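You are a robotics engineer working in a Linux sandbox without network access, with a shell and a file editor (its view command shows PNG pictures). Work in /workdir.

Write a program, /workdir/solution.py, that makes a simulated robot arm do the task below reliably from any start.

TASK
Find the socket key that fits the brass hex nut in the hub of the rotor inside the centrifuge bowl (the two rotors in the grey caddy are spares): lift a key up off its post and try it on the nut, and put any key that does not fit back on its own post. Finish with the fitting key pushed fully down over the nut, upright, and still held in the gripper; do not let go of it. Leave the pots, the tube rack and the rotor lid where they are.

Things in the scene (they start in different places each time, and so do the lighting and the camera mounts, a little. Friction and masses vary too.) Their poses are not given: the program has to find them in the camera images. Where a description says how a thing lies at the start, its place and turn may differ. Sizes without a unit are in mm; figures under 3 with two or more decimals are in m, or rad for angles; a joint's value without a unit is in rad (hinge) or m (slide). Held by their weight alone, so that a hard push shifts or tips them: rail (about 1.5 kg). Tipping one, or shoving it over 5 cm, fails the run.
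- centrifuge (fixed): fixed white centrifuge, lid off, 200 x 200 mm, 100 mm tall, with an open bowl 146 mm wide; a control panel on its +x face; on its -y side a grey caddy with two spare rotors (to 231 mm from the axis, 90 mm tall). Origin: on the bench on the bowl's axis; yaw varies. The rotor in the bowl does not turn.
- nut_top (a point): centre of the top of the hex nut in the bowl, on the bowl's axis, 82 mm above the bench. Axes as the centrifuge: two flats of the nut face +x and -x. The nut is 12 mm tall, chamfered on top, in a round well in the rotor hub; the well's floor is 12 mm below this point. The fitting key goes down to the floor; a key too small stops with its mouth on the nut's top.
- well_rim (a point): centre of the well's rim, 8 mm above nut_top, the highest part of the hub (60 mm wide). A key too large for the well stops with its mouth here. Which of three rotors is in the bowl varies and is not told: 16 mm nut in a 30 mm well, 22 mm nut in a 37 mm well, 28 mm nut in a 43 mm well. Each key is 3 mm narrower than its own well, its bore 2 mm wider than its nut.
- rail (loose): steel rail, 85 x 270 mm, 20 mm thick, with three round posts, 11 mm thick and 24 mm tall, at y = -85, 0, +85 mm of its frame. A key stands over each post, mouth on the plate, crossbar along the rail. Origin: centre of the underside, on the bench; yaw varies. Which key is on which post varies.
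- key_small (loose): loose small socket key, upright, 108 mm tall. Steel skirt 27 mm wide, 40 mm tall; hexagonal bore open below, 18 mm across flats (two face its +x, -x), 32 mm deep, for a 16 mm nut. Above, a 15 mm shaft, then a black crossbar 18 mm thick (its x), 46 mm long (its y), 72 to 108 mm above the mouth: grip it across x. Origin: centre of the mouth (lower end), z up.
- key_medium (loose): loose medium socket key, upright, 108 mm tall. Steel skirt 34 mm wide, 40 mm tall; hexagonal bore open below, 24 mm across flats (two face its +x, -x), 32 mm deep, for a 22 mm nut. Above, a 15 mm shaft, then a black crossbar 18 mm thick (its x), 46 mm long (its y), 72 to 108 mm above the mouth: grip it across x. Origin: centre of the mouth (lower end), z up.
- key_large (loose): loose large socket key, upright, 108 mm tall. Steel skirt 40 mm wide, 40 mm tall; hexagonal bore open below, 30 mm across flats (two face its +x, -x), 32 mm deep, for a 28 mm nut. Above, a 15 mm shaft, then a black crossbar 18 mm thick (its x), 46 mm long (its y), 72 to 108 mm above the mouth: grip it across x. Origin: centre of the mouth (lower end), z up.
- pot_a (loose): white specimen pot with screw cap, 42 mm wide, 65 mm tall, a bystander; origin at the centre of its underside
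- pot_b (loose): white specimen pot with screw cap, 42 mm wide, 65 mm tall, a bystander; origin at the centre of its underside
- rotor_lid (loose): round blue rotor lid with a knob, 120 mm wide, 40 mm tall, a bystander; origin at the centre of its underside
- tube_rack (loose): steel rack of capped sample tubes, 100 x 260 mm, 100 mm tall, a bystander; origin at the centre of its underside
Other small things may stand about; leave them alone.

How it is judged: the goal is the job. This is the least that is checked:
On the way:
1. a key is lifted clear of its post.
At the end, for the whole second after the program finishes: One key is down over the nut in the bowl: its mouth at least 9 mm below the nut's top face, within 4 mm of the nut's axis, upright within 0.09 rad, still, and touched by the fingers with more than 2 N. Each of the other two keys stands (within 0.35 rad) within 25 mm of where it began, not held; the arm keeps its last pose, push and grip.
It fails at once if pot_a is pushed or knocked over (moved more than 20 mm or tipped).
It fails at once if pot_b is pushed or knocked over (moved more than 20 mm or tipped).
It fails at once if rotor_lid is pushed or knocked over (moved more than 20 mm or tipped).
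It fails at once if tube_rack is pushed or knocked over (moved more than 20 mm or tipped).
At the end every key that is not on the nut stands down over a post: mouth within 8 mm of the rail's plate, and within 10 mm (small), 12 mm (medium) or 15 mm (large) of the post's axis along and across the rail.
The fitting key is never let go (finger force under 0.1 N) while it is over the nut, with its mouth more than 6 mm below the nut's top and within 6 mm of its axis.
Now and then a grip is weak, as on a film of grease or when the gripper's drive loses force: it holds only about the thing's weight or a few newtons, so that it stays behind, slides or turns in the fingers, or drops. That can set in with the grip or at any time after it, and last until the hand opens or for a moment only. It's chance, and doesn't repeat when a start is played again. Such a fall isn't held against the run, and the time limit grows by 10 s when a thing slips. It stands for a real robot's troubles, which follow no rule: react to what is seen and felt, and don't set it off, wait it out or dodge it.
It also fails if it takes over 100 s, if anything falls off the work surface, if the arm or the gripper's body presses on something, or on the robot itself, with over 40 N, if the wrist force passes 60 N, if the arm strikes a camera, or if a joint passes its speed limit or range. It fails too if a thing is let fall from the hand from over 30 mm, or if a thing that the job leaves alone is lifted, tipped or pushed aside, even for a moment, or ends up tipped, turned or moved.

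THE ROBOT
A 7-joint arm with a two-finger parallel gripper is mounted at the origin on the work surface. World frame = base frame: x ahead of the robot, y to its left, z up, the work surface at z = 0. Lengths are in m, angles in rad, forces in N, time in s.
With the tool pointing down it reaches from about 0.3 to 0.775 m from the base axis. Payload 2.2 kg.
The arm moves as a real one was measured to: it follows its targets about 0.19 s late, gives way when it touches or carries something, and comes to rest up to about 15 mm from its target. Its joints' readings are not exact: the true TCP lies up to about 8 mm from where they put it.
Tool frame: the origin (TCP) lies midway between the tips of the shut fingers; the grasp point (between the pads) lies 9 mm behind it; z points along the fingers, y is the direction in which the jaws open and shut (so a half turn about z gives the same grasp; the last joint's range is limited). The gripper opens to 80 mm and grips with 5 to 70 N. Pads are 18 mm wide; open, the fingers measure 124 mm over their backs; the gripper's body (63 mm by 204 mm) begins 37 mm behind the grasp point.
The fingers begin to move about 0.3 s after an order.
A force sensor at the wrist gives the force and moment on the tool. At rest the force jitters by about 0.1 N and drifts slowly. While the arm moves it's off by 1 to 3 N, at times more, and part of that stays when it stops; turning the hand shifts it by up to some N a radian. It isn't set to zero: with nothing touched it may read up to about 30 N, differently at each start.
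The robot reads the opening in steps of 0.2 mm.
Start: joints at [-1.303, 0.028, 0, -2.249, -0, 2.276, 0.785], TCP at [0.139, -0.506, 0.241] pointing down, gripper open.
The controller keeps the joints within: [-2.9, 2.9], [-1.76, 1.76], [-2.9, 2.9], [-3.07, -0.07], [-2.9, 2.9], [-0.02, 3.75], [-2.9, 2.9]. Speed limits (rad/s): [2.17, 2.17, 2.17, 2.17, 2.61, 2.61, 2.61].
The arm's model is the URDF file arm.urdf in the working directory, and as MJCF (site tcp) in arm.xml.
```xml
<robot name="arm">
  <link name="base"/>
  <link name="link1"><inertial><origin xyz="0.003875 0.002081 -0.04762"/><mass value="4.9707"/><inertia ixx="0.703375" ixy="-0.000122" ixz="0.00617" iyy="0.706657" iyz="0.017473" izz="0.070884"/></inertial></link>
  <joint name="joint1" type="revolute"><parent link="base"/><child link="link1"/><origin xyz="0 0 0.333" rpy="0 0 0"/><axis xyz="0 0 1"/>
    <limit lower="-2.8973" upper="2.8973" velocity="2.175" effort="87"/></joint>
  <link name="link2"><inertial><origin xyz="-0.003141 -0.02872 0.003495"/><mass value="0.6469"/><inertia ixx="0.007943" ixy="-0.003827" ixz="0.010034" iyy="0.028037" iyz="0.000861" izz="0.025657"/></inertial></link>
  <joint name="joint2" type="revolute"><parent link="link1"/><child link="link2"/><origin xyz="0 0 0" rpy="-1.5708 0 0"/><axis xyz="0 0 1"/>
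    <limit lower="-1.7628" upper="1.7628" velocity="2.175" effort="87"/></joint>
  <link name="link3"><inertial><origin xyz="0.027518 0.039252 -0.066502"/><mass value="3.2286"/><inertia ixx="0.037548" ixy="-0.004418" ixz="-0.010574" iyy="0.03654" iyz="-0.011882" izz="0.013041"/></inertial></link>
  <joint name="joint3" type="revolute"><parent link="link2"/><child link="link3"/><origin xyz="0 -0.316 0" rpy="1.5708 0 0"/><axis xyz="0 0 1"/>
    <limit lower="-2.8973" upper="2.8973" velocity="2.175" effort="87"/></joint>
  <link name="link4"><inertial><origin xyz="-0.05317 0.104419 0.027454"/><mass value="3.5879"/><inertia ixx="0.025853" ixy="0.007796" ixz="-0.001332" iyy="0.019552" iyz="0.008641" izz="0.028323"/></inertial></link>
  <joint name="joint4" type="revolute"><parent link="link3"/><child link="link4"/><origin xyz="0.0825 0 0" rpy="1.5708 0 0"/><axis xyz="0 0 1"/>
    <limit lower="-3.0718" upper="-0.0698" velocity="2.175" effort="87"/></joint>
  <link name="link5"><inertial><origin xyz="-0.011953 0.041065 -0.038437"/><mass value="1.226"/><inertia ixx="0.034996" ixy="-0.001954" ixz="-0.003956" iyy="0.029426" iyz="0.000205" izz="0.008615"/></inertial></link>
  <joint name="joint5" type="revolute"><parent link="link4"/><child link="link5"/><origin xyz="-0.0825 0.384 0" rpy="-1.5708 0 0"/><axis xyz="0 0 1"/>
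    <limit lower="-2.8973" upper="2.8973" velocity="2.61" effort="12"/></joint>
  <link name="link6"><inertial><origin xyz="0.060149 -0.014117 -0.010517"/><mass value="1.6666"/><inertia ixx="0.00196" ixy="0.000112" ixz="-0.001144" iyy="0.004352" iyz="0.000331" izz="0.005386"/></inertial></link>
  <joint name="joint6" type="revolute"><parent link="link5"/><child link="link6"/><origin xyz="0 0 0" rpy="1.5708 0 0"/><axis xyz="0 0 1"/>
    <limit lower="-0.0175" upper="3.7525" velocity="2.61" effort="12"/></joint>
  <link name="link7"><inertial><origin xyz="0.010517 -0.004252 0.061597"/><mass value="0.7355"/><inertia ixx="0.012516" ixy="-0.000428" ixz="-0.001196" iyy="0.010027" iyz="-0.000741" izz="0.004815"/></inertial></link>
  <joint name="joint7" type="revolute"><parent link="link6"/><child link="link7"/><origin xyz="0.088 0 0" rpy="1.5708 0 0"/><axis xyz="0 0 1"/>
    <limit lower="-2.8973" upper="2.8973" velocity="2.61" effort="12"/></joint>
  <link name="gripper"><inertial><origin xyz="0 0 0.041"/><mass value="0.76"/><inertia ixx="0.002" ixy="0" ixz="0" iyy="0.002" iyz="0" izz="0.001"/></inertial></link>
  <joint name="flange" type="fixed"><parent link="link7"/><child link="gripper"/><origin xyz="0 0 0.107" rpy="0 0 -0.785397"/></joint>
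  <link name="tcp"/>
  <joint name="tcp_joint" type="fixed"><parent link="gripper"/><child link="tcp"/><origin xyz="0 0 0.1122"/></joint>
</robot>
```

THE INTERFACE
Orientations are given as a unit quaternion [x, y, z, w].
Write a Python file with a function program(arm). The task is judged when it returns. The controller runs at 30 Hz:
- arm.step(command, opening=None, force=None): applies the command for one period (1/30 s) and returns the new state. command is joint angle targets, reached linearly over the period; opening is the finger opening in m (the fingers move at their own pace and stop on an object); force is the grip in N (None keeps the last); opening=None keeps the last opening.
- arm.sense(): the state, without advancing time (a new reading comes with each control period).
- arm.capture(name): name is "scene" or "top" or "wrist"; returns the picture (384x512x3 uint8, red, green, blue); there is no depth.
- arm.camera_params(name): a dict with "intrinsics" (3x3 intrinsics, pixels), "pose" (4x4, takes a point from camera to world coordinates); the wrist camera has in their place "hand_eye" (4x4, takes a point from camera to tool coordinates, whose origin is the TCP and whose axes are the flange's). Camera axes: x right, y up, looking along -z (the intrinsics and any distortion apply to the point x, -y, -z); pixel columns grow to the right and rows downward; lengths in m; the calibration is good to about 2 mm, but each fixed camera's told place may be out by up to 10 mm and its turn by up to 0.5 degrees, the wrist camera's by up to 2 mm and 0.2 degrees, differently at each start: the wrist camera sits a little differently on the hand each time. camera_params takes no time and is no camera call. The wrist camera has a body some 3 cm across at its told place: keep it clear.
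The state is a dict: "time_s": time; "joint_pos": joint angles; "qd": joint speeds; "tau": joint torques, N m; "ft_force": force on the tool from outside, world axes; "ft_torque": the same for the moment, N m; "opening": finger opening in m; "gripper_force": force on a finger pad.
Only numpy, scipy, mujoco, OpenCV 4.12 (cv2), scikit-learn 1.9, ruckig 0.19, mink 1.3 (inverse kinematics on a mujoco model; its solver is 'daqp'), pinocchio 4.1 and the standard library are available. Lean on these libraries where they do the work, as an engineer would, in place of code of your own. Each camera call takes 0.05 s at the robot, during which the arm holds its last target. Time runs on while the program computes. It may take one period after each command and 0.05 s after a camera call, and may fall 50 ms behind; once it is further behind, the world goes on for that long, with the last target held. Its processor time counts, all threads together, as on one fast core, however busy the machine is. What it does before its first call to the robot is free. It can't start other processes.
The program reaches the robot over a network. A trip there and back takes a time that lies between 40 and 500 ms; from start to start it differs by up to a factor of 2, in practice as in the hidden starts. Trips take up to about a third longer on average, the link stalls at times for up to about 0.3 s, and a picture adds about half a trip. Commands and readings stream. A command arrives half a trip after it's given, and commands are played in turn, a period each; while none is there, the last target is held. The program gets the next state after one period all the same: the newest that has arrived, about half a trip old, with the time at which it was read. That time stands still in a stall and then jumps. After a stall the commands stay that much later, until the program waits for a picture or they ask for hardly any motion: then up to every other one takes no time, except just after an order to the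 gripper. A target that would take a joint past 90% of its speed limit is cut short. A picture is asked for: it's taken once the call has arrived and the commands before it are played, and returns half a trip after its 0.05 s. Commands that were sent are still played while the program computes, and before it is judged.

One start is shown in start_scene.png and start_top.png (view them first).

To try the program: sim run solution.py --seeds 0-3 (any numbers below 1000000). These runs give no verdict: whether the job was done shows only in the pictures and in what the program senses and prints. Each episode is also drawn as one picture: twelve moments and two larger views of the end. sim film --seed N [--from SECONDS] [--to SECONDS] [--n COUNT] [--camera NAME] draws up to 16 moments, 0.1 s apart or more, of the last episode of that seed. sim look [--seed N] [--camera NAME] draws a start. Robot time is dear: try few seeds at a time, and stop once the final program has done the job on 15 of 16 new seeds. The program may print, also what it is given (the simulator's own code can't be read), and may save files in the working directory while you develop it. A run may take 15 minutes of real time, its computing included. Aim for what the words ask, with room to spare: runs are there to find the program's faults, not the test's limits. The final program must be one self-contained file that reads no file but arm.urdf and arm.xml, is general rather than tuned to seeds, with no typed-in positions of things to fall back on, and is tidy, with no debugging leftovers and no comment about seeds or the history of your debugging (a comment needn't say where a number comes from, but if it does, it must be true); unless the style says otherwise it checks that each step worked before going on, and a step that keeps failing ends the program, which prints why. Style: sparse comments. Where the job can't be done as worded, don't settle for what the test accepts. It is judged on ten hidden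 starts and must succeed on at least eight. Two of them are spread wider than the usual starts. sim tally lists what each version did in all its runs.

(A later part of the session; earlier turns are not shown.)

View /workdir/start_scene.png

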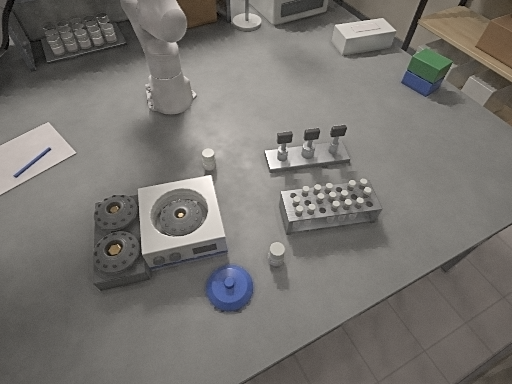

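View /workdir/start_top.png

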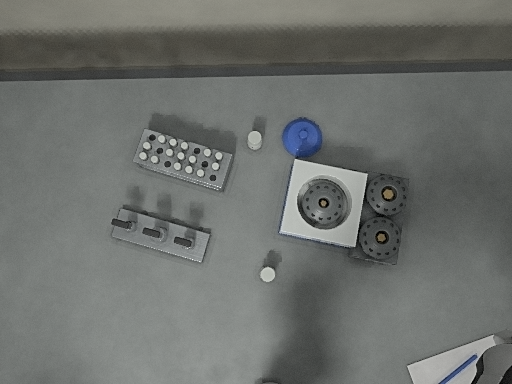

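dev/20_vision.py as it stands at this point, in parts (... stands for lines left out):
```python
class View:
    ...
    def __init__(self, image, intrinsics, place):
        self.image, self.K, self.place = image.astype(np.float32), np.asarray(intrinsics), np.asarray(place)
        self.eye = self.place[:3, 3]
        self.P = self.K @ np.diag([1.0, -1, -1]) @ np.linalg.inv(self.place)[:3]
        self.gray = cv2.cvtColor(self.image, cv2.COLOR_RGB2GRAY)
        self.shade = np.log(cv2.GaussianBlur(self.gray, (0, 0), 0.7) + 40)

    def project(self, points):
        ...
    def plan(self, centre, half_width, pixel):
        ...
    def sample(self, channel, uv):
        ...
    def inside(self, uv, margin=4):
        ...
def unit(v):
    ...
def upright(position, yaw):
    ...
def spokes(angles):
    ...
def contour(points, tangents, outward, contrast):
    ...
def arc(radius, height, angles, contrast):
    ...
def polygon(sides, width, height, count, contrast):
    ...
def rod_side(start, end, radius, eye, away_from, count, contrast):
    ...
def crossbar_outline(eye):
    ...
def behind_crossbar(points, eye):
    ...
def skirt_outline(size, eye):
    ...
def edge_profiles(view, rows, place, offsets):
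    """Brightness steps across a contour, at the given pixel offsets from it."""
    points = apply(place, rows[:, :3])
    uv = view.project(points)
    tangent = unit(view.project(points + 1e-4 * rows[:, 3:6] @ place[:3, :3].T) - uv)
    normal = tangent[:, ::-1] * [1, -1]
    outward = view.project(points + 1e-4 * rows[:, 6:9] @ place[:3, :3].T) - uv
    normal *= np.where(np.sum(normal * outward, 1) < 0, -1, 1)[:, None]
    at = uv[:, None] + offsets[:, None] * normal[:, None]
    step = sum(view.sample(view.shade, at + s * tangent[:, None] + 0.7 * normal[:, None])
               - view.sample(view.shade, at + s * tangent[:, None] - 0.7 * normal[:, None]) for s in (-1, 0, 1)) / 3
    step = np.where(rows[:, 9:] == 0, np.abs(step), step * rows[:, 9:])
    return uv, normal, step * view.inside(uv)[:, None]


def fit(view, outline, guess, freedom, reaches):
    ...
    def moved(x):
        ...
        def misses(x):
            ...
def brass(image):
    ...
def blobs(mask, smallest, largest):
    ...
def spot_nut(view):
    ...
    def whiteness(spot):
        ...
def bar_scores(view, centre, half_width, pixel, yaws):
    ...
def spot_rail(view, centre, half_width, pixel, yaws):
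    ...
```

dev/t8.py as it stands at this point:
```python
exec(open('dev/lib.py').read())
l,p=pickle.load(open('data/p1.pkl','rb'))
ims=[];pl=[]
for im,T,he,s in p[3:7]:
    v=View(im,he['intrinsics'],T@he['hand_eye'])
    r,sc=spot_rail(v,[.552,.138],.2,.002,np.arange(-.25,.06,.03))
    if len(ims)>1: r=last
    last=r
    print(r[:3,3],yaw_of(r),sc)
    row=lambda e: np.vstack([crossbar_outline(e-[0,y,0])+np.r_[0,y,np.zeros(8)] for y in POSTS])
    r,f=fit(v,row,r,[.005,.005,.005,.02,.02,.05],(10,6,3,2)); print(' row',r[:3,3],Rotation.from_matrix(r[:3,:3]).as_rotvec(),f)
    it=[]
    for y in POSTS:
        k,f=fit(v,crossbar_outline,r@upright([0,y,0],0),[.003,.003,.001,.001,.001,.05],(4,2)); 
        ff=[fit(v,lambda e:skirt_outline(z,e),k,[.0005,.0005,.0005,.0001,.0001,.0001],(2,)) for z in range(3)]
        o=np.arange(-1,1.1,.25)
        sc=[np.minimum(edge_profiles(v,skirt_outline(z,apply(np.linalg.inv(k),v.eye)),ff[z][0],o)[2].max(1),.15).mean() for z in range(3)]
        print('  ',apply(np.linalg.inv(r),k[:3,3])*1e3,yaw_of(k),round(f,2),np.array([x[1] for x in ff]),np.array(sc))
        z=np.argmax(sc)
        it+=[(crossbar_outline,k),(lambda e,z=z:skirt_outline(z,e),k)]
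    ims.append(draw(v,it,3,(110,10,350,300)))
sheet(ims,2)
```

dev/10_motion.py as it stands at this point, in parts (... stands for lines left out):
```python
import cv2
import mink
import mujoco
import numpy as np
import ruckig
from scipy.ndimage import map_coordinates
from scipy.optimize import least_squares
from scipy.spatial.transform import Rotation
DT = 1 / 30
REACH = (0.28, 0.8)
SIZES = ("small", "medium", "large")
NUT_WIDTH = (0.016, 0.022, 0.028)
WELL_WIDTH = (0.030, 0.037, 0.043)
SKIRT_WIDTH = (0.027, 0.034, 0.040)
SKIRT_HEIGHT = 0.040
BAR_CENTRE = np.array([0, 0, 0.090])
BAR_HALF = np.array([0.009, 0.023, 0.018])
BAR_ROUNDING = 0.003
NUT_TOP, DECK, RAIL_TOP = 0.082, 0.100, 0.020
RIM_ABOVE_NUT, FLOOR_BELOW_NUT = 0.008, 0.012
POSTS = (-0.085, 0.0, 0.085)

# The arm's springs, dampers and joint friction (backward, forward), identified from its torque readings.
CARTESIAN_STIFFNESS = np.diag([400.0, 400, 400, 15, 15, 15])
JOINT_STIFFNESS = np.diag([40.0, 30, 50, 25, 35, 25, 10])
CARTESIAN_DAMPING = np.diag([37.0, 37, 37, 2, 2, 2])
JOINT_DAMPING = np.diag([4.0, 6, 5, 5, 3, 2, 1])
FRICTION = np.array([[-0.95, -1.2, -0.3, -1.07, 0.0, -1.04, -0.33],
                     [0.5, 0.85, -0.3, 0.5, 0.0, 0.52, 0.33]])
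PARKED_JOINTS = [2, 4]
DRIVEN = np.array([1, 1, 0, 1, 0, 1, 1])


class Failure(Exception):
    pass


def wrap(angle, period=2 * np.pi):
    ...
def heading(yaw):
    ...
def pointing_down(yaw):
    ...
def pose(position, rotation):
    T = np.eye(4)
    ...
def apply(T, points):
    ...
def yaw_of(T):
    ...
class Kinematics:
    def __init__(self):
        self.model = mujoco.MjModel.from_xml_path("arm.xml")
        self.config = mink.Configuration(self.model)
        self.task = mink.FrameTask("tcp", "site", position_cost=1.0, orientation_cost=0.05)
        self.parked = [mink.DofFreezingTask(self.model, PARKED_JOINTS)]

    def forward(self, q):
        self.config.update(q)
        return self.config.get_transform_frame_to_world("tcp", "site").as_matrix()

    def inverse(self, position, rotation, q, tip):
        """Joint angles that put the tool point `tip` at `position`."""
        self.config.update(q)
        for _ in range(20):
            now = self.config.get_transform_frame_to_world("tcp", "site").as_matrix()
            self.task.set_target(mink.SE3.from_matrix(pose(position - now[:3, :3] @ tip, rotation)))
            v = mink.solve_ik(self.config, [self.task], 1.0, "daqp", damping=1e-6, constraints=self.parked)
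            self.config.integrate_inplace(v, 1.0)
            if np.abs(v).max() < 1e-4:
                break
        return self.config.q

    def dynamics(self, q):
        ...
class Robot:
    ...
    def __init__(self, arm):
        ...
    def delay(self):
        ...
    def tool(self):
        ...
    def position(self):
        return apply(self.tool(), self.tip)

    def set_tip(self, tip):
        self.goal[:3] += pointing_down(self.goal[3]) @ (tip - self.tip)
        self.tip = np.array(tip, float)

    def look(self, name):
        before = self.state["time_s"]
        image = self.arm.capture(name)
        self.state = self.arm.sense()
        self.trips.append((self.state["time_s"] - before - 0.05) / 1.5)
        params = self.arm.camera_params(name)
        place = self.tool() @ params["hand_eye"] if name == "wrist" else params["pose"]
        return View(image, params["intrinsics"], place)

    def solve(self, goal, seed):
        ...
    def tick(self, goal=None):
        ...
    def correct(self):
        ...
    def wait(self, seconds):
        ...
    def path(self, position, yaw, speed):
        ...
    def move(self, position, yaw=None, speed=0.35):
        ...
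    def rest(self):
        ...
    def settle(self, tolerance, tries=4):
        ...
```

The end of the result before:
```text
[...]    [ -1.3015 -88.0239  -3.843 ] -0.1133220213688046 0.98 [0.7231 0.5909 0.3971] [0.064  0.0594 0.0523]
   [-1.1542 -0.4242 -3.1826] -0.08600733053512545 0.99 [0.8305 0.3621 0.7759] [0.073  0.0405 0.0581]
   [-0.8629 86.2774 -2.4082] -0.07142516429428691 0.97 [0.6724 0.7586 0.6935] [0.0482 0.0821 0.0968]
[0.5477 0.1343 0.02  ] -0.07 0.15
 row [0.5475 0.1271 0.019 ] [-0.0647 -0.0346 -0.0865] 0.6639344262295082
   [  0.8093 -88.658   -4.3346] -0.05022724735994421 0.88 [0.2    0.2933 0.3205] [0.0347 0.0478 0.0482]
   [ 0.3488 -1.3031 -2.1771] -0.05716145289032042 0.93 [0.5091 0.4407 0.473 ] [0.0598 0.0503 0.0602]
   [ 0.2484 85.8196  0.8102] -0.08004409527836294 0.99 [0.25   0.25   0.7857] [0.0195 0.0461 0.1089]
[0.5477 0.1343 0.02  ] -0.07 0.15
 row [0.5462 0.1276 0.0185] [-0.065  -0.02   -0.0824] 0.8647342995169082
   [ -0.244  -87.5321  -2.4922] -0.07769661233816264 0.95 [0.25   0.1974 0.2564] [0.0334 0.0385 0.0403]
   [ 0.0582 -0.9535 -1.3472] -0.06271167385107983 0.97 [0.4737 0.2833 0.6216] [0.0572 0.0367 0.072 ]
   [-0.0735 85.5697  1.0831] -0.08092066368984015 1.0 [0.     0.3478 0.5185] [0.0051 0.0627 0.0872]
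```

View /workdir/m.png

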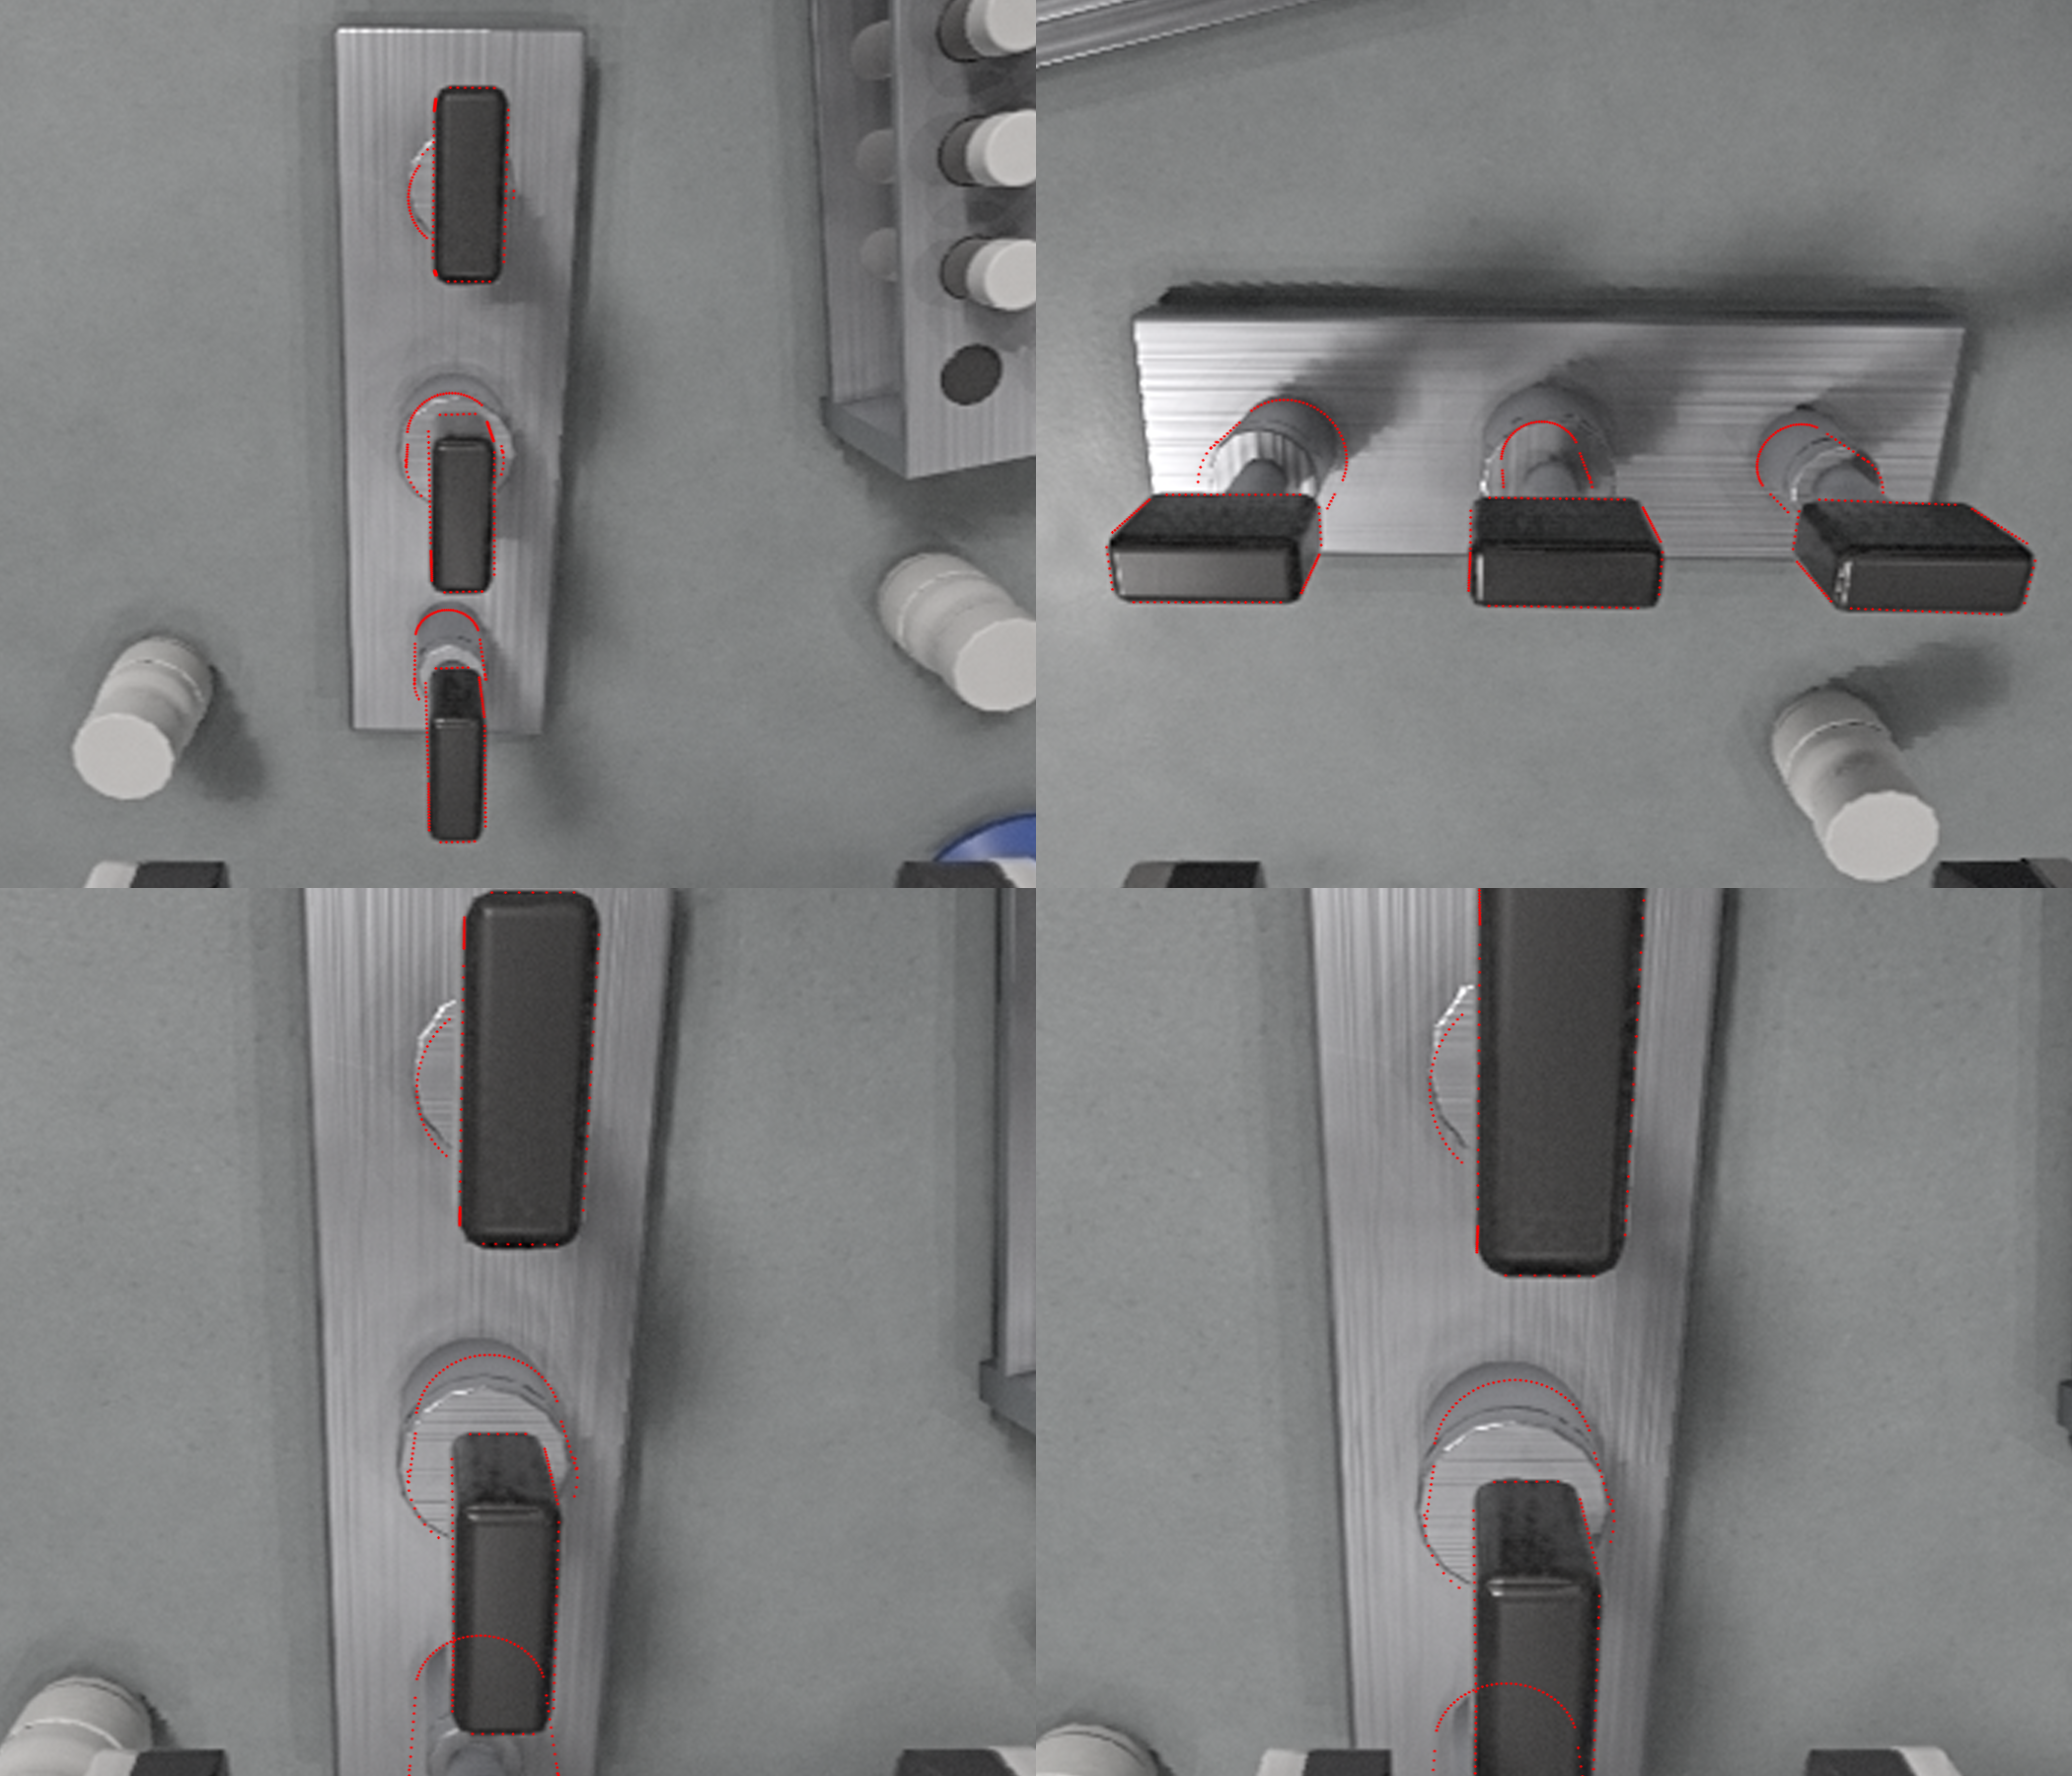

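```bash
cd /workdir; python - <<'E'
s=open('/workdir/dev/20_vision.py').read()
s=s.replace("self.shade = np.log(cv2.GaussianBlur(self.gray, (0, 0), 0.7) + 40)","self.shade = cv2.GaussianBlur(self.gray, (0, 0), 0.6)")
s=s.replace("    step = np.where(rows[:, 9:] == 0,","    step /= view.sample(view.shade, at).mean(1, keepdims=True) + 40\n    step = np.where(rows[:, 9:] == 0,")
open('/workdir/dev/20_vision.py','w').write(s)
E
cat > dev/t8.py <<'E'
exec(open('dev/lib.py').read())
l,p=pickle.load(open('data/p1.pkl','rb'))
kin=Kinematics()
deck=lambda e: polygon(4,.2,.018,30,-1)
obs=[]
for im,T,he,s in p[:3]:
    v=View(im,he['intrinsics'],T@he['hand_eye'])
    P,f=fit(v,deck,upright([.498,-.311,.082],-.297),[.005,.005,.005,.03,.03,.05],(14,8,4,2)); obs.append((s['joint_pos'],np.linalg.inv(T)@P)); print(P[:3,3],P[:2,2])
def res(x):
    q,rel=obs[2]; P=kin.forward(q+x*.01)@rel
    return np.r_[x,P[:2,2]/.003,(P[2,3]-.082)/.002]
dq=least_squares(res,np.zeros(7)).x*.01; print(dq)
for q,rel in obs: P=kin.forward(q+dq)@rel; print(P[:3,3],P[:2,2])
ims=[];pl=[]
def plate(e):
    t=np.linspace(-.9,.9,30)[:,None]
    return np.vstack([contour(np.array([s*.0425,0,0])+t*[0,.135,0],[0,1,0],[s,0,0],0) for s in (-1,1)]+[contour(np.array([0,s*.135,0])+t[::2]*[.0425,0,0],[1,0,0],[0,s,0],0) for s in (-1,1)])
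for im,T,he,s in p[3:7]:
    T=kin.forward(s['joint_pos']+dq)
    v=View(im,he['intrinsics'],T@he['hand_eye'])
    r,sc=spot_rail(v,[.552,.138],.2,.002,np.arange(-.25,.06,.03))
    if len(ims)>1: r=last
    last=r
    print(r[:3,3],yaw_of(r),sc)
    row=lambda e: np.vstack([crossbar_outline(e-[0,y,0])+np.r_[0,y,np.zeros(8)] for y in POSTS])
    r,f=fit(v,row,r,[.005,.005,.0003,.0003,.0003,.05],(10,6,3,2)); print(' row',r[:3,3],r[:2,2],yaw_of(r),f)
    pp,f=fit(v,plate,r,[.005,.005,.003,.01,.01,.05],(4,2)); print(' plate',pp[:3,3],pp[:2,2],yaw_of(pp),f)
    it=[(plate,pp)]
    for y in POSTS:
        k,f=fit(v,crossbar_outline,r@upright([0,y,0],0),[.003,.003,.001,.0001,.0001,.05],(4,2)); 
        ff=[fit(v,lambda e:skirt_outline(z,e),k,[.0003,.0003,.0001,.0001,.0001,.0001],(2,)) for z in range(3)]
        o=np.arange(-1,1.1,.25)
        sc=[np.minimum(edge_profiles(v,skirt_outline(z,apply(np.linalg.inv(k),v.eye)),ff[z][0],o)[2].max(1),.15).mean() for z in range(3)]
        print('  ',k[:3,3]*1e3,yaw_of(k),round(f,2),np.array([x[1] for x in ff]),np.array(sc))
        z=[2,1,0][0] ; z={-1:0,0:2,1:1}[np.sign(y)]
        it+=[(crossbar_outline,k),(lambda e,z=z:skirt_outline(z,e),k)]
    ims.append(draw(v,it,3,(130,10,320,290)))
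sheet(ims,2)
E
python dev/t8.py
```

View /workdir/m.png

```text
[ 0.4966 -0.313   0.0827] [0.0202 0.0275]
[ 0.4983 -0.3107  0.0822] [0.0173 0.0218]
[ 0.4982 -0.3112  0.0832] [0.0183 0.0242]
[-0.      0.0019  0.0123  0.0009  0.0313  0.0043 -0.0001]
[ 0.5067 -0.3003  0.0826] [0.0022 0.0051]
[ 0.5075 -0.3004  0.0826] [-0.0012  0.0008]
[ 0.5061 -0.3002  0.0825] [0.0024 0.0031]
[0.5407 0.1452 0.02  ] -0.09999999999999999 0.44103706
 row [0.5426 0.145  0.0192] [-0.0002  0.0001] -0.09401385771172677 0.9057971014492754
 plate [0.543  0.1447 0.0106] [0.0154 0.0223] -0.09270386611256383 0.8333333333333334
   [534.5218  58.0246  16.2352] -0.08733164669431301 0.88 [0.7778 0.3816 0.3974] [0.1259 0.0687 0.0607]
   [542.4135 144.1036  16.8078] -0.06666723392930404 0.96 [0.4583 0.411  0.8052] [0.0599 0.0678 0.0953]
   [550.7829 229.916   16.5396] -0.08733171136778883 0.99 [0.     0.9697 0.55  ] [0.0257 0.1159 0.0702]
[0.5467 0.1484 0.02  ] -0.07 0.7325647
 row [0.5422 0.1479 0.0189] [ 0.0002 -0.    ] -0.09285863542898495 0.6956521739130435
 plate [0.5406 0.1486 0.0145] [-0.0341  0.0121] -0.09145922863267177 0.7111111111111111
   [532.0907  59.9337  13.6114] -0.11935266611553802 0.97 [0.8308 0.5224 0.2609] [0.0959 0.0651 0.0428]
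   [540.321  147.6569  14.2375] -0.09521415816968248 1.0 [0.5645 0.6774 0.7377] [0.041  0.0465 0.0854]
   [548.6831 234.276   15.1868] -0.08171375604520845 1.0 [0.7705 0.9333 0.2857] [0.0622 0.1222 0.0592]
[0.5467 0.1484 0.02  ] -0.07 0.15
 row [0.5434 0.1452 0.0191] [-0.0004  0.0001] -0.0924023936043851 0.44534412955465585
 plate [0.5425 0.1356 0.0085] [ 0.003  -0.0187] -0.09323776159191807 0.7777777777777778
   [534.7702  54.3042  15.4041] -0.08590297076494498 1.0 [0.3944 0.2667 0.3077] [0.0594 0.0404 0.0318]
   [543.0556 142.7671  16.0619] -0.0707938128010932 0.83 [0.4237 0.4677 0.6849] [0.0488 0.0376 0.1167]
   [551.3258 230.231   16.05  ] -0.0931454891594146 0.7 [0.04   0.9667 0.5152] [0.0128 0.1408 0.0549]
[0.5467 0.1484 0.02  ] -0.07 0.15
 row [0.543  0.1434 0.0175] [-0.0004  0.0001] -0.09226371507048736 0.8056872037914692
 plate [0.5421 0.1329 0.009 ] [-0.0006 -0.0174] -0.09380814477019414 0.8933333333333333
   [534.6754  54.422   16.3181] -0.0882743893024223 0.95 [0.2603 0.1842 0.2692] [0.047  0.0402 0.0327]
   [542.971  142.5373  16.2317] -0.08105726906518831 0.97 [0.2167 0.5    0.3514] [0.0315 0.0346 0.0913]
   [551.158  229.574   15.5046] -0.09089905882899703 1.0 [0.     0.963  0.8065] [0.008  0.1364 0.1077]
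```

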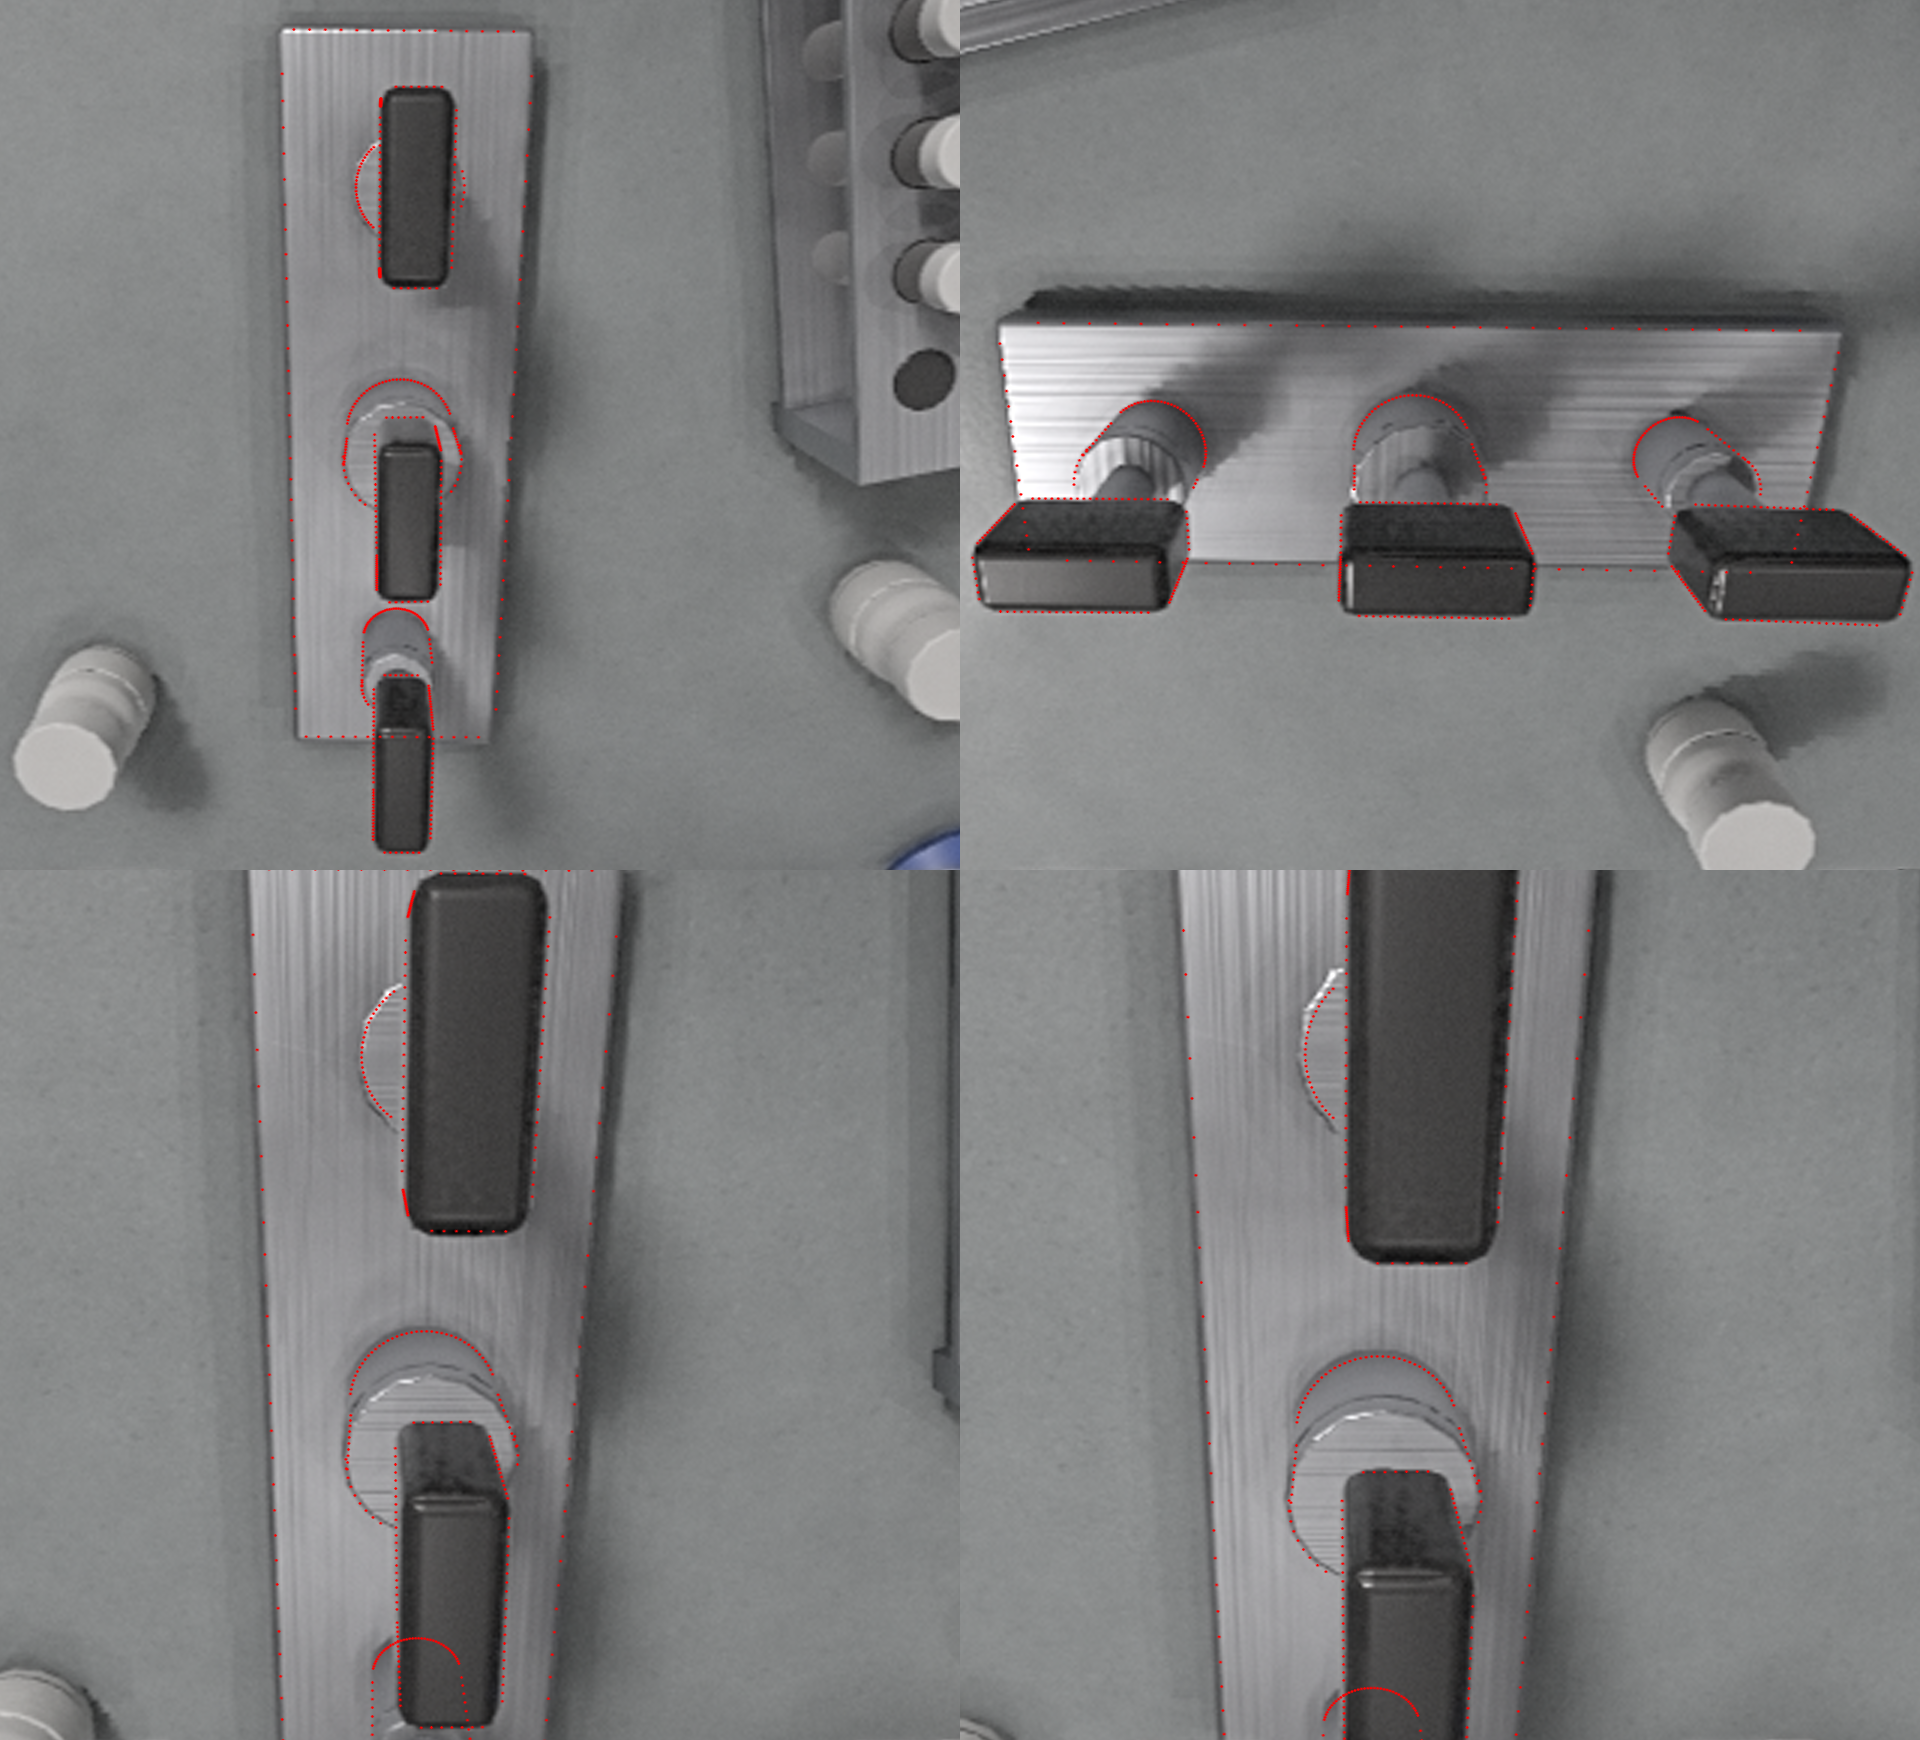

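```bash
cd /workdir; python - <<'E'
s=open('/workdir/dev/10_motion.py').read()
s=s.replace('''FRICTION = np.array([[-0.95, -1.2, -0.3, -1.07, 0.0, -1.04, -0.33],
                     [0.5, 0.85, -0.3, 0.5, 0.0, 0.52, 0.33]])
PARKED_JOINTS = [2, 4]
DRIVEN = np.array([1, 1, 0, 1, 0, 1, 1])''','''FRICTION = np.array([[-0.95, -1.2, -0.3, -1.07, -0.8, -1.04, -0.33],
                     [0.5, 0.85, -0.3, 0.5, 0.6, 0.52, 0.33]])
PARKED_JOINTS = [2]
DRIVEN = np.array([1, 1, 0, 1, 1, 1, 1])''')
s=s.replace("orientation_cost=0.05","orientation_cost=0.3")
s=s.replace('''        self.parked = [mink''','''        self.offsets = np.zeros(7)
        self.parked = [mink''')
s=s.replace("self.config.update(q)","self.config.update(q + self.offsets)").replace("return self.config.q\n","return self.config.q - self.offsets\n")
s=s.replace('''    def look(self, name):''','''    def calibrate(self, seen, height):
        """Estimates the joint readings' offsets from something level seen at a known height."""
        q, relative = self.state["joint_pos"], np.linalg.inv(self.tool()) @ seen

        def misses(offsets):
            self.kin.offsets = offsets
            place = self.kin.forward(q) @ relative
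            return np.r_[offsets / 0.01, place[:2, 2] / 0.003, (place[2, 3] - height) / 0.002]

        self.kin.offsets = least_squares(misses, np.zeros(7)).x
        self.hold_here()
        return self.tool() @ relative

    def hold_here(self):
        self.goal = np.r_[self.position(), self.goal[3] + wrap(yaw_of(self.tool()) - self.goal[3])]
        self.q_ref = self.solve(self.goal, self.state["joint_pos"])

    def look(self, name):''')
open('/workdir/dev/10_motion.py','w').write(s)
s=open('/workdir/dev/20_vision.py').read()
s+='''

def deck_outline(eye):
    return polygon(4, 0.2, DECK - NUT_TOP, 30, -1)


def find_nut(view, rough):
    """Pose of the nut's top, from the brass hexagon and the square deck round it, and its width."""
    pixel = 0.0005
    image, grid = view.plan(rough, 0.05, pixel)
    found = blobs(brass(image), 0.008 ** 2 / pixel ** 2, 0.035 ** 2 / pixel ** 2)
    if not found:
        return None, None
    points = grid[max(found, key=np.sum)]
    centre = points.mean(0)
    flats = np.angle(np.sum(((points - centre) @ [1, 1j, 0]) ** 6)) / 6 + np.pi / 6
    square = deck_outline(None)

    def contrast(yaw):
        inner, outer = (view.project(apply(upright(centre, yaw), square[:, :3] + d * square[:, 6:9])) for d in (-0.006, 0.006))
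        return np.mean((view.sample(view.gray, inner) - view.sample(view.gray, outer)) * view.inside(outer))

    yaw = max(np.arange(0, np.pi / 2, 0.02), key=contrast)
    yaw = min((yaw, yaw + np.pi / 2), key=lambda a: abs(wrap(a - flats, np.pi / 3)))
    nut, share = fit(view, deck_outline, upright(centre, yaw), [0.005, 0.005, 0.005, 0.03, 0.03, 0.05], (14, 8, 4, 2))
    scale = (view.eye[2] - nut[2, 3]) / (view.eye[2] - centre[2])
    width = np.sqrt(len(points) / np.cos(np.pi / 6)) * pixel * scale + 0.002
    return (nut, width) if share > 0.6 else (None, None)


def skirt_evidence(view, key):
    """How well each size's skirt shows in the picture below this crossbar."""
    evidence = []
    for size in range(3):
        place, _ = fit(view, lambda eye: skirt_outline(size, eye), key, [3e-4, 3e-4, 1e-4, 1e-4, 1e-4, 1e-4], (2,))
        rows = skirt_outline(size, apply(np.linalg.inv(place), view.eye))
        steps = edge_profiles(view, rows, place, np.linspace(-1, 1, 9))[2]
        evidence.append(np.minimum(steps.max(1), 0.15).mean())
    return np.array(evidence)


def key_outline(size, eye):
    return np.vstack([crossbar_outline(eye), skirt_outline(size, eye)])


def find_keys(view, rough):
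    """Poses of the three keys on the rail."""
    rail, _ = spot_rail(view, rough[:2, 3], 0.17, 0.002, yaw_of(rough) + np.arange(-0.12, 0.13, 0.03))
    if rail is None:
        return None

    def row(eye):
        return np.vstack([crossbar_outline(eye - [0, y, 0]) + np.r_[0, y, np.zeros(8)] for y in POSTS])

    rail, _ = fit(view, row, rail, [0.005, 0.005, 0.001, 3e-4, 3e-4, 0.05], (10, 6, 3))
    fits = [fit(view, crossbar_outline, rail @ upright([0, y, 0], 0), [0.003, 0.003, 3e-4, 1e-4, 1e-4, 0.05], (6, 3, 2))
            for y in POSTS]
    return [key for key, _ in fits] if min(share for _, share in fits) > 0.5 else None
'''
open('/workdir/dev/20_vision.py','w').write(s)
E
cat > dev/30_try.py <<'E'
import itertools
def program(arm):
    np.set_printoptions(precision=4,suppress=True,linewidth=200)
    r=Robot(arm)
    def P(*a): print(round(r.state['time_s'],1),*a)
    def S(tol,tries=3):
        t=r.state['time_s']; r.rest(); e0=(r.position()-r.goal[:3])*1e3; ok=r.settle(tol,tries); P('settle',ok,e0.round(1),((r.position()-r.goal[:3])*1e3).round(1),round(r.state['time_s']-t,1),r.state['ft_force'].round(1))
    top=r.look('top'); nut=spot_nut(top); rail,_=spot_rail(top,[.45,0],.56,.004,np.arange(-np.pi/2,np.pi/2,.07))
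    side=yaw_of(rail)
    r.move([*(nut-.03*heading(side))[:2],.24],side); r.rest()
    nut,w=find_nut(r.look('wrist'),nut); P('nut',nut[:3,3],nut[:2,2],w,r.trips)
    nut=r.calibrate(nut,NUT_TOP); P(r.kin.offsets)
    size=int(np.argmin(np.abs(np.array(NUT_WIDTH)-w)))
    r.move([*(rail[:3,3]+.02*heading(side))[:2],.24],side); r.rest()
    v=r.look('wrist'); keys=find_keys(v,rail); ev=np.array([skirt_evidence(v,k) for k in keys])
    order=max(itertools.permutations(range(3)),key=lambda o:ev[[0,1,2],o].sum()); P(order,ev.round(3).tolist())
    key=keys[order.index(size)]; P('key',key[:3,3],yaw_of(key))
    r.opening=.05
    r.move(key[:3,3]+[0,0,.135],yaw_of(key)+np.pi/2); S(.002)
    v=r.look('wrist'); key,f=fit(v,lambda e:key_outline(size,e),key,[.004,.004,.001,.003,.003,.05],(10,6,3,2)); P('key',key[:3,3],yaw_of(key),f)
    r.move(key[:3,3]+[0,0,.078],yaw_of(key)+np.pi/2,.15); S(.001)
    r.look('wrist')
    held=np.linalg.inv(r.tool())@key
    r.opening,r.grip_force=0.,60; r.wait(r.delay+.9); P(r.state['opening'],r.state['gripper_force'],r.state['ft_force'])
    r.look('wrist')
    r.set_tip(np.array([0,0,.078])); r.load=2
    r.move([*r.goal[:2],.145],None,.2); S(.001)
    def inhand(v):
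        k,f=fit(v,lambda e:key_outline(size,e),r.tool()@held,[.002,.002,.001,.01,.02,.02],(8,4,2)); h=np.linalg.inv(r.tool())@k
        P('held',h[:3,3]*1e3,h[:2,2],f); return h
    held=inhand(r.look('wrist'))
    r.set_tip(held[:3,3])
    yaw=r.goal[3]+wrap(yaw_of(nut)+np.pi/2-r.goal[3],np.pi/3)
    r.move([*nut[:2,3],.145],yaw); r.rest(); 
    for h in (.014,.012):
        v=r.look('wrist'); nut,f=fit(v,deck_outline,nut,[.005,.005,.005,.02,.02,.03],(12,6,3,2)); P('nut',nut[:3,3],nut[:2,2],f)
        held=inhand(v); r.set_tip(held[:3,3])
        r.move(nut[:3,3]+[0,0,h],None,.1); S(.0005)
    r.look('wrist')
    r.move(nut[:3,3]+[0,0,-.012],None,.03); r.rest(); P('in',(r.position()-nut[:3,3])*1e3,r.state['ft_force'])
    r.move(nut[:3,3]+[0,0,-.018],None,.03); r.rest(); P('in',(r.position()-nut[:3,3])*1e3,r.state['ft_force'])
    v=r.look('wrist'); nut,f=fit(v,deck_outline,nut,[.005,.005,.005,.02,.02,.03],(12,6,3,2)); held=inhand(v); P('final',apply(np.linalg.inv(nut),(r.tool()@held)[:3,3])*1e3)
E
cat > dev/90_log.py <<'E'

import pickle as _pk, time as _tm, os as _os, traceback as _tb
_program=program
_L={'steps':[],'views':[]}
_look=Robot.look; _tick=Robot.tick
def _look2(self,name):
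    v=_look(self,name)
    _L['views'].append(dict(name=name,image=v.image.astype(np.uint8),K=v.K,place=v.place,tool=self.tool(),state=self.state,offsets=self.kin.offsets.copy())); return v
def _tick2(self,*a,**k):
    _tick(self,*a,**k); _L['steps'].append((self.state,self.q_ref.copy(),self.goal.copy(),self.position()))
Robot.look=_look2; Robot.tick=_tick2
def program(arm):
    try: _program(arm)
    except Exception: print(_tb.format_exc())
    fn='data/run_%d.pkl'%(int(_tm.time()*10)%10**6); _pk.dump(_L,open(fn,'wb')); print(fn)
E
cat dev/10_motion.py dev/20_vision.py dev/30_try.py dev/90_log.py > dev/try.py; sim run dev/try.py --seeds 0-2
```

```text
seed 0: ran (30.46 s, 0.3 s of it while the program computed)
  peaks (forces smoothed over 0.04 s; joint_speed as a share of its limit): {'wrist_N': 2.97, 'joint_speed': 0.45}
  printed:
    2.8 nut [ 0.4975 -0.3103  0.083 ] [0.0153 0.0184] 0.022021367562619305 [0.15000000000000002, 0.23333333333333328]
    2.8 [-0.      0.0019  0.0047  0.0003  0.0256  0.0046 -0.    ]
    5.5 (0, 2, 1) [[0.077, 0.056, 0.04], [0.057, 0.058, 0.104], [0.061, 0.136, 0.049]]
    5.5 key [0.5516 0.2281 0.0176] -0.06217060173931598
    8.5 settle True [ 0.7 -1.5  0.7] [ 0.7 -1.5  0.7] 1.1 [ 2.3  3.5 -8.4]
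    8.9 key [0.5509 0.223  0.0167] -0.055798188359302864 0.7935483870967742
    12.5 settle True [-0.1 -1.6  0.9] [ 0.2 -0.4  0.4] 2.9 [ 2.1  3.3 -8.4]
    14.2 0.017748 59.27275478839874 [ 2.205   3.4629 -8.3517]
    17.4 settle True [ 1.  -0.6  1.4] [0.8 0.  0.5] 1.7 [  1.9   3.1 -10.2]
    17.8 held [-0.3616 -0.1233 80.9228] [-0.0217  0.0068] 0.7185185185185186
    20.8 nut [ 0.5028 -0.3053  0.0823] [0.0042 0.0081] 0.925
    20.8 held [ 0.1937 -0.2713 80.0965] [-0.0192  0.0026] 0.762962962962963
    22.8 settle True [ 0.2 -0.1  0.4] [ 0.2 -0.1  0.4] 1.1 [ 1.7  3.3 -9.6]
    23.2 nut [ 0.5033 -0.3049  0.0824] [0.0094 0.0039] 0.8416666666666667
    23.2 held [ 0.4767 -0.2775 79.6375] [-0.0203  0.0008] 0.762962962962963
    25.7 settle True [0.7 0.8 0.5] [0.3 0.2 0. ] 2.3 [ 1.4  3.4 -9.7]
    27.7 in [  0.2695  -0.9247 -11.0018] [ 1.8396  3.436  -9.5338]
    28.6 in [  0.6573  -1.1859 -16.7021] [ 1.2348  3.085  -8.4594]
    29.0 held [ 1.2873 -0.6056 80.0578] [-0.0315  0.0086] 0.6222222222222222
    29.0 final [ -0.6364   0.2909 -17.1209]
    data/run_223368.pkl
seed 1: ran (32.32 s, 0.33 s of it while the program computed)
  peaks (forces smoothed over 0.04 s; joint_speed as a share of its limit): {'wrist_N': 4.19, 'joint_speed': 0.47}
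  printed:
    2.8 nut [ 0.4653 -0.2772  0.0828] [0.0129 0.0171] 0.015832335910289 [0.15000000000000002, 0.24446666666666672]
    2.8 [ 0.      0.0012 -0.0007 -0.      0.0244  0.0036 -0.    ]
    5.8 (1, 2, 0) [[0.044, 0.079, 0.038], [0.048, 0.051, 0.113], [0.133, 0.05, 0.039]]
    5.8 key [0.5732 0.3853 0.0176] -0.06215205772140487
    9.5 settle True [ 0.6 -2.3  1.2] [ 0.3 -1.1  0.4] 1.7 [ 0.1 -3.5 -2.2]
    9.8 key [0.5705 0.3789 0.0158] -0.07125144323172436 0.673202614379085
    12.3 settle True [ 1.4 -2.8  0.5] [ 0.5 -0.8  0.2] 1.7 [ 0.3 -3.5 -2. ]
    13.9 0.017748 59.51205253601074 [ 0.0648 -3.5542 -1.6444]
    17.5 settle True [ 1.3 -1.3  1.1] [ 0.2  0.  -0.1] 2.1 [ 0.1 -3.5 -3.9]
    17.9 held [ 0.3753 -1.6733 78.4246] [-0.0163  0.0137] 0.7461538461538462
    21.3 nut [ 0.4665 -0.278   0.0823] [0.003  0.0069] 0.8333333333333334
    21.3 held [ 1.523  -2.3018 76.2412] [-0.0136  0.0248] 0.6511627906976745
    24.8 settle True [ 0.6  0.8 -1.2] [0.1 0.4 0.1] 2.7 [ 0.  -3.4 -3.7]
    25.2 nut [ 0.4669 -0.2776  0.0823] [0.0064 0.0073] 0.8166666666666667
    25.2 held [ 1.9071 -2.1745 75.4033] [-0.012   0.0212] 0.689922480620155
    27.6 settle True [ 0.6  1.4 -0.3] [-0.2 -0.2 -0.1] 2.2 [ 0.2 -3.9 -4. ]
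    29.5 in [ -0.2359  -0.1782 -11.6104] [ 0.0664 -3.5764 -3.6672]
    30.4 in [  0.6499  -0.7478 -14.1374] [-0.606  -3.4108 -1.1289]
    30.8 held [-3.1956 -1.373  75.2686] [0.0477 0.0144] 0.6535433070866141
    30.8 final [  1.122   -5.9056 -14.0054]
    data/run_223388.pkl
seed 2: ran (27.51 s, 0.33 s of it while the program computed)
  peaks (forces smoothed over 0.04 s; joint_speed as a share of its limit): {'wrist_N': 4.45, 'joint_speed': 0.49}
  printed:
    2.3 nut [ 0.4176 -0.2885  0.0824] [0.0147 0.0214] 0.028557454146012594 [0.10000000000000002, 0.14999999999999994]
    2.3 [ 0.      0.0004 -0.0029  0.0001  0.0298  0.0009 -0.    ]
    4.9 (1, 2, 0) [[0.046, 0.077, 0.043], [0.044, 0.053, 0.079], [0.108, 0.053, 0.037]]
    4.9 key [0.577  0.1963 0.0171] -0.4475239116212137
    7.7 settle True [ 0.3 -1.4  0.7] [ 0.3 -1.4  0.7] 0.9 [-0.8 -1.3 -6.9]
    8.0 key [0.5775 0.1898 0.0157] -0.4001272298474551 0.6463414634146342
    11.2 settle True [-0.2 -1.5  1. ] [ 0.1 -0.3  0.3] 2.4 [-0.3 -1.6 -7.3]
    12.6 0.017748 59.17969107627869 [-0.0104 -1.7676 -7.1578]
    16.7 settle True [ 0.2 -1.2 -1.5] [-0.3 -0.1  0.2] 2.8 [ -0.5  -1.5 -10. ]
    17.0 held [ 1.8258 -0.6389 78.7179] [-0.0242 -0.0021] 0.7037037037037037
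    19.6 nut [ 0.4203 -0.2872  0.0821] [0.0059 0.0005] 0.9166666666666666
    19.6 held [ 2.0557 -0.7526 78.2515] [-0.0216 -0.0008] 0.6962962962962963
    21.8 settle True [-0.5  0.5 -0.6] [-0.1  0.2  0.1] 1.4 [ -0.3  -1.9 -10.2]
    22.1 nut [ 0.4203 -0.2871  0.0821] [0.0032 0.0008] 0.8416666666666667
    22.1 held [ 2.0985 -0.6936 79.2097] [-0.0303  0.0012] 0.7426470588235294
    23.3 settle True [ 0.3 -0.   0.1] [ 0.3 -0.   0.1] 0.9 [ -0.8  -1.9 -10.1]
    25.0 in [  0.2643  -0.258  -11.5043] [-0.7765 -2.1921 -9.7139]
    25.8 in [  0.3525  -0.4305 -17.1465] [-1.2182 -2.0618 -8.8771]
    26.1 held [ 2.5623 -0.9237 79.0135] [-0.0338  0.0024] 0.6058394160583942
    26.1 final [ -0.214   -0.1229 -17.0334]
    data/run_223343.pkl
seed 0 drawn, picture: /workdir/pics/film_5_0.png
seed 1 drawn, picture: /workdir/pics/film_5_1.png
seed 2 drawn, picture: /workdir/pics/film_5_2.png
3 run
```

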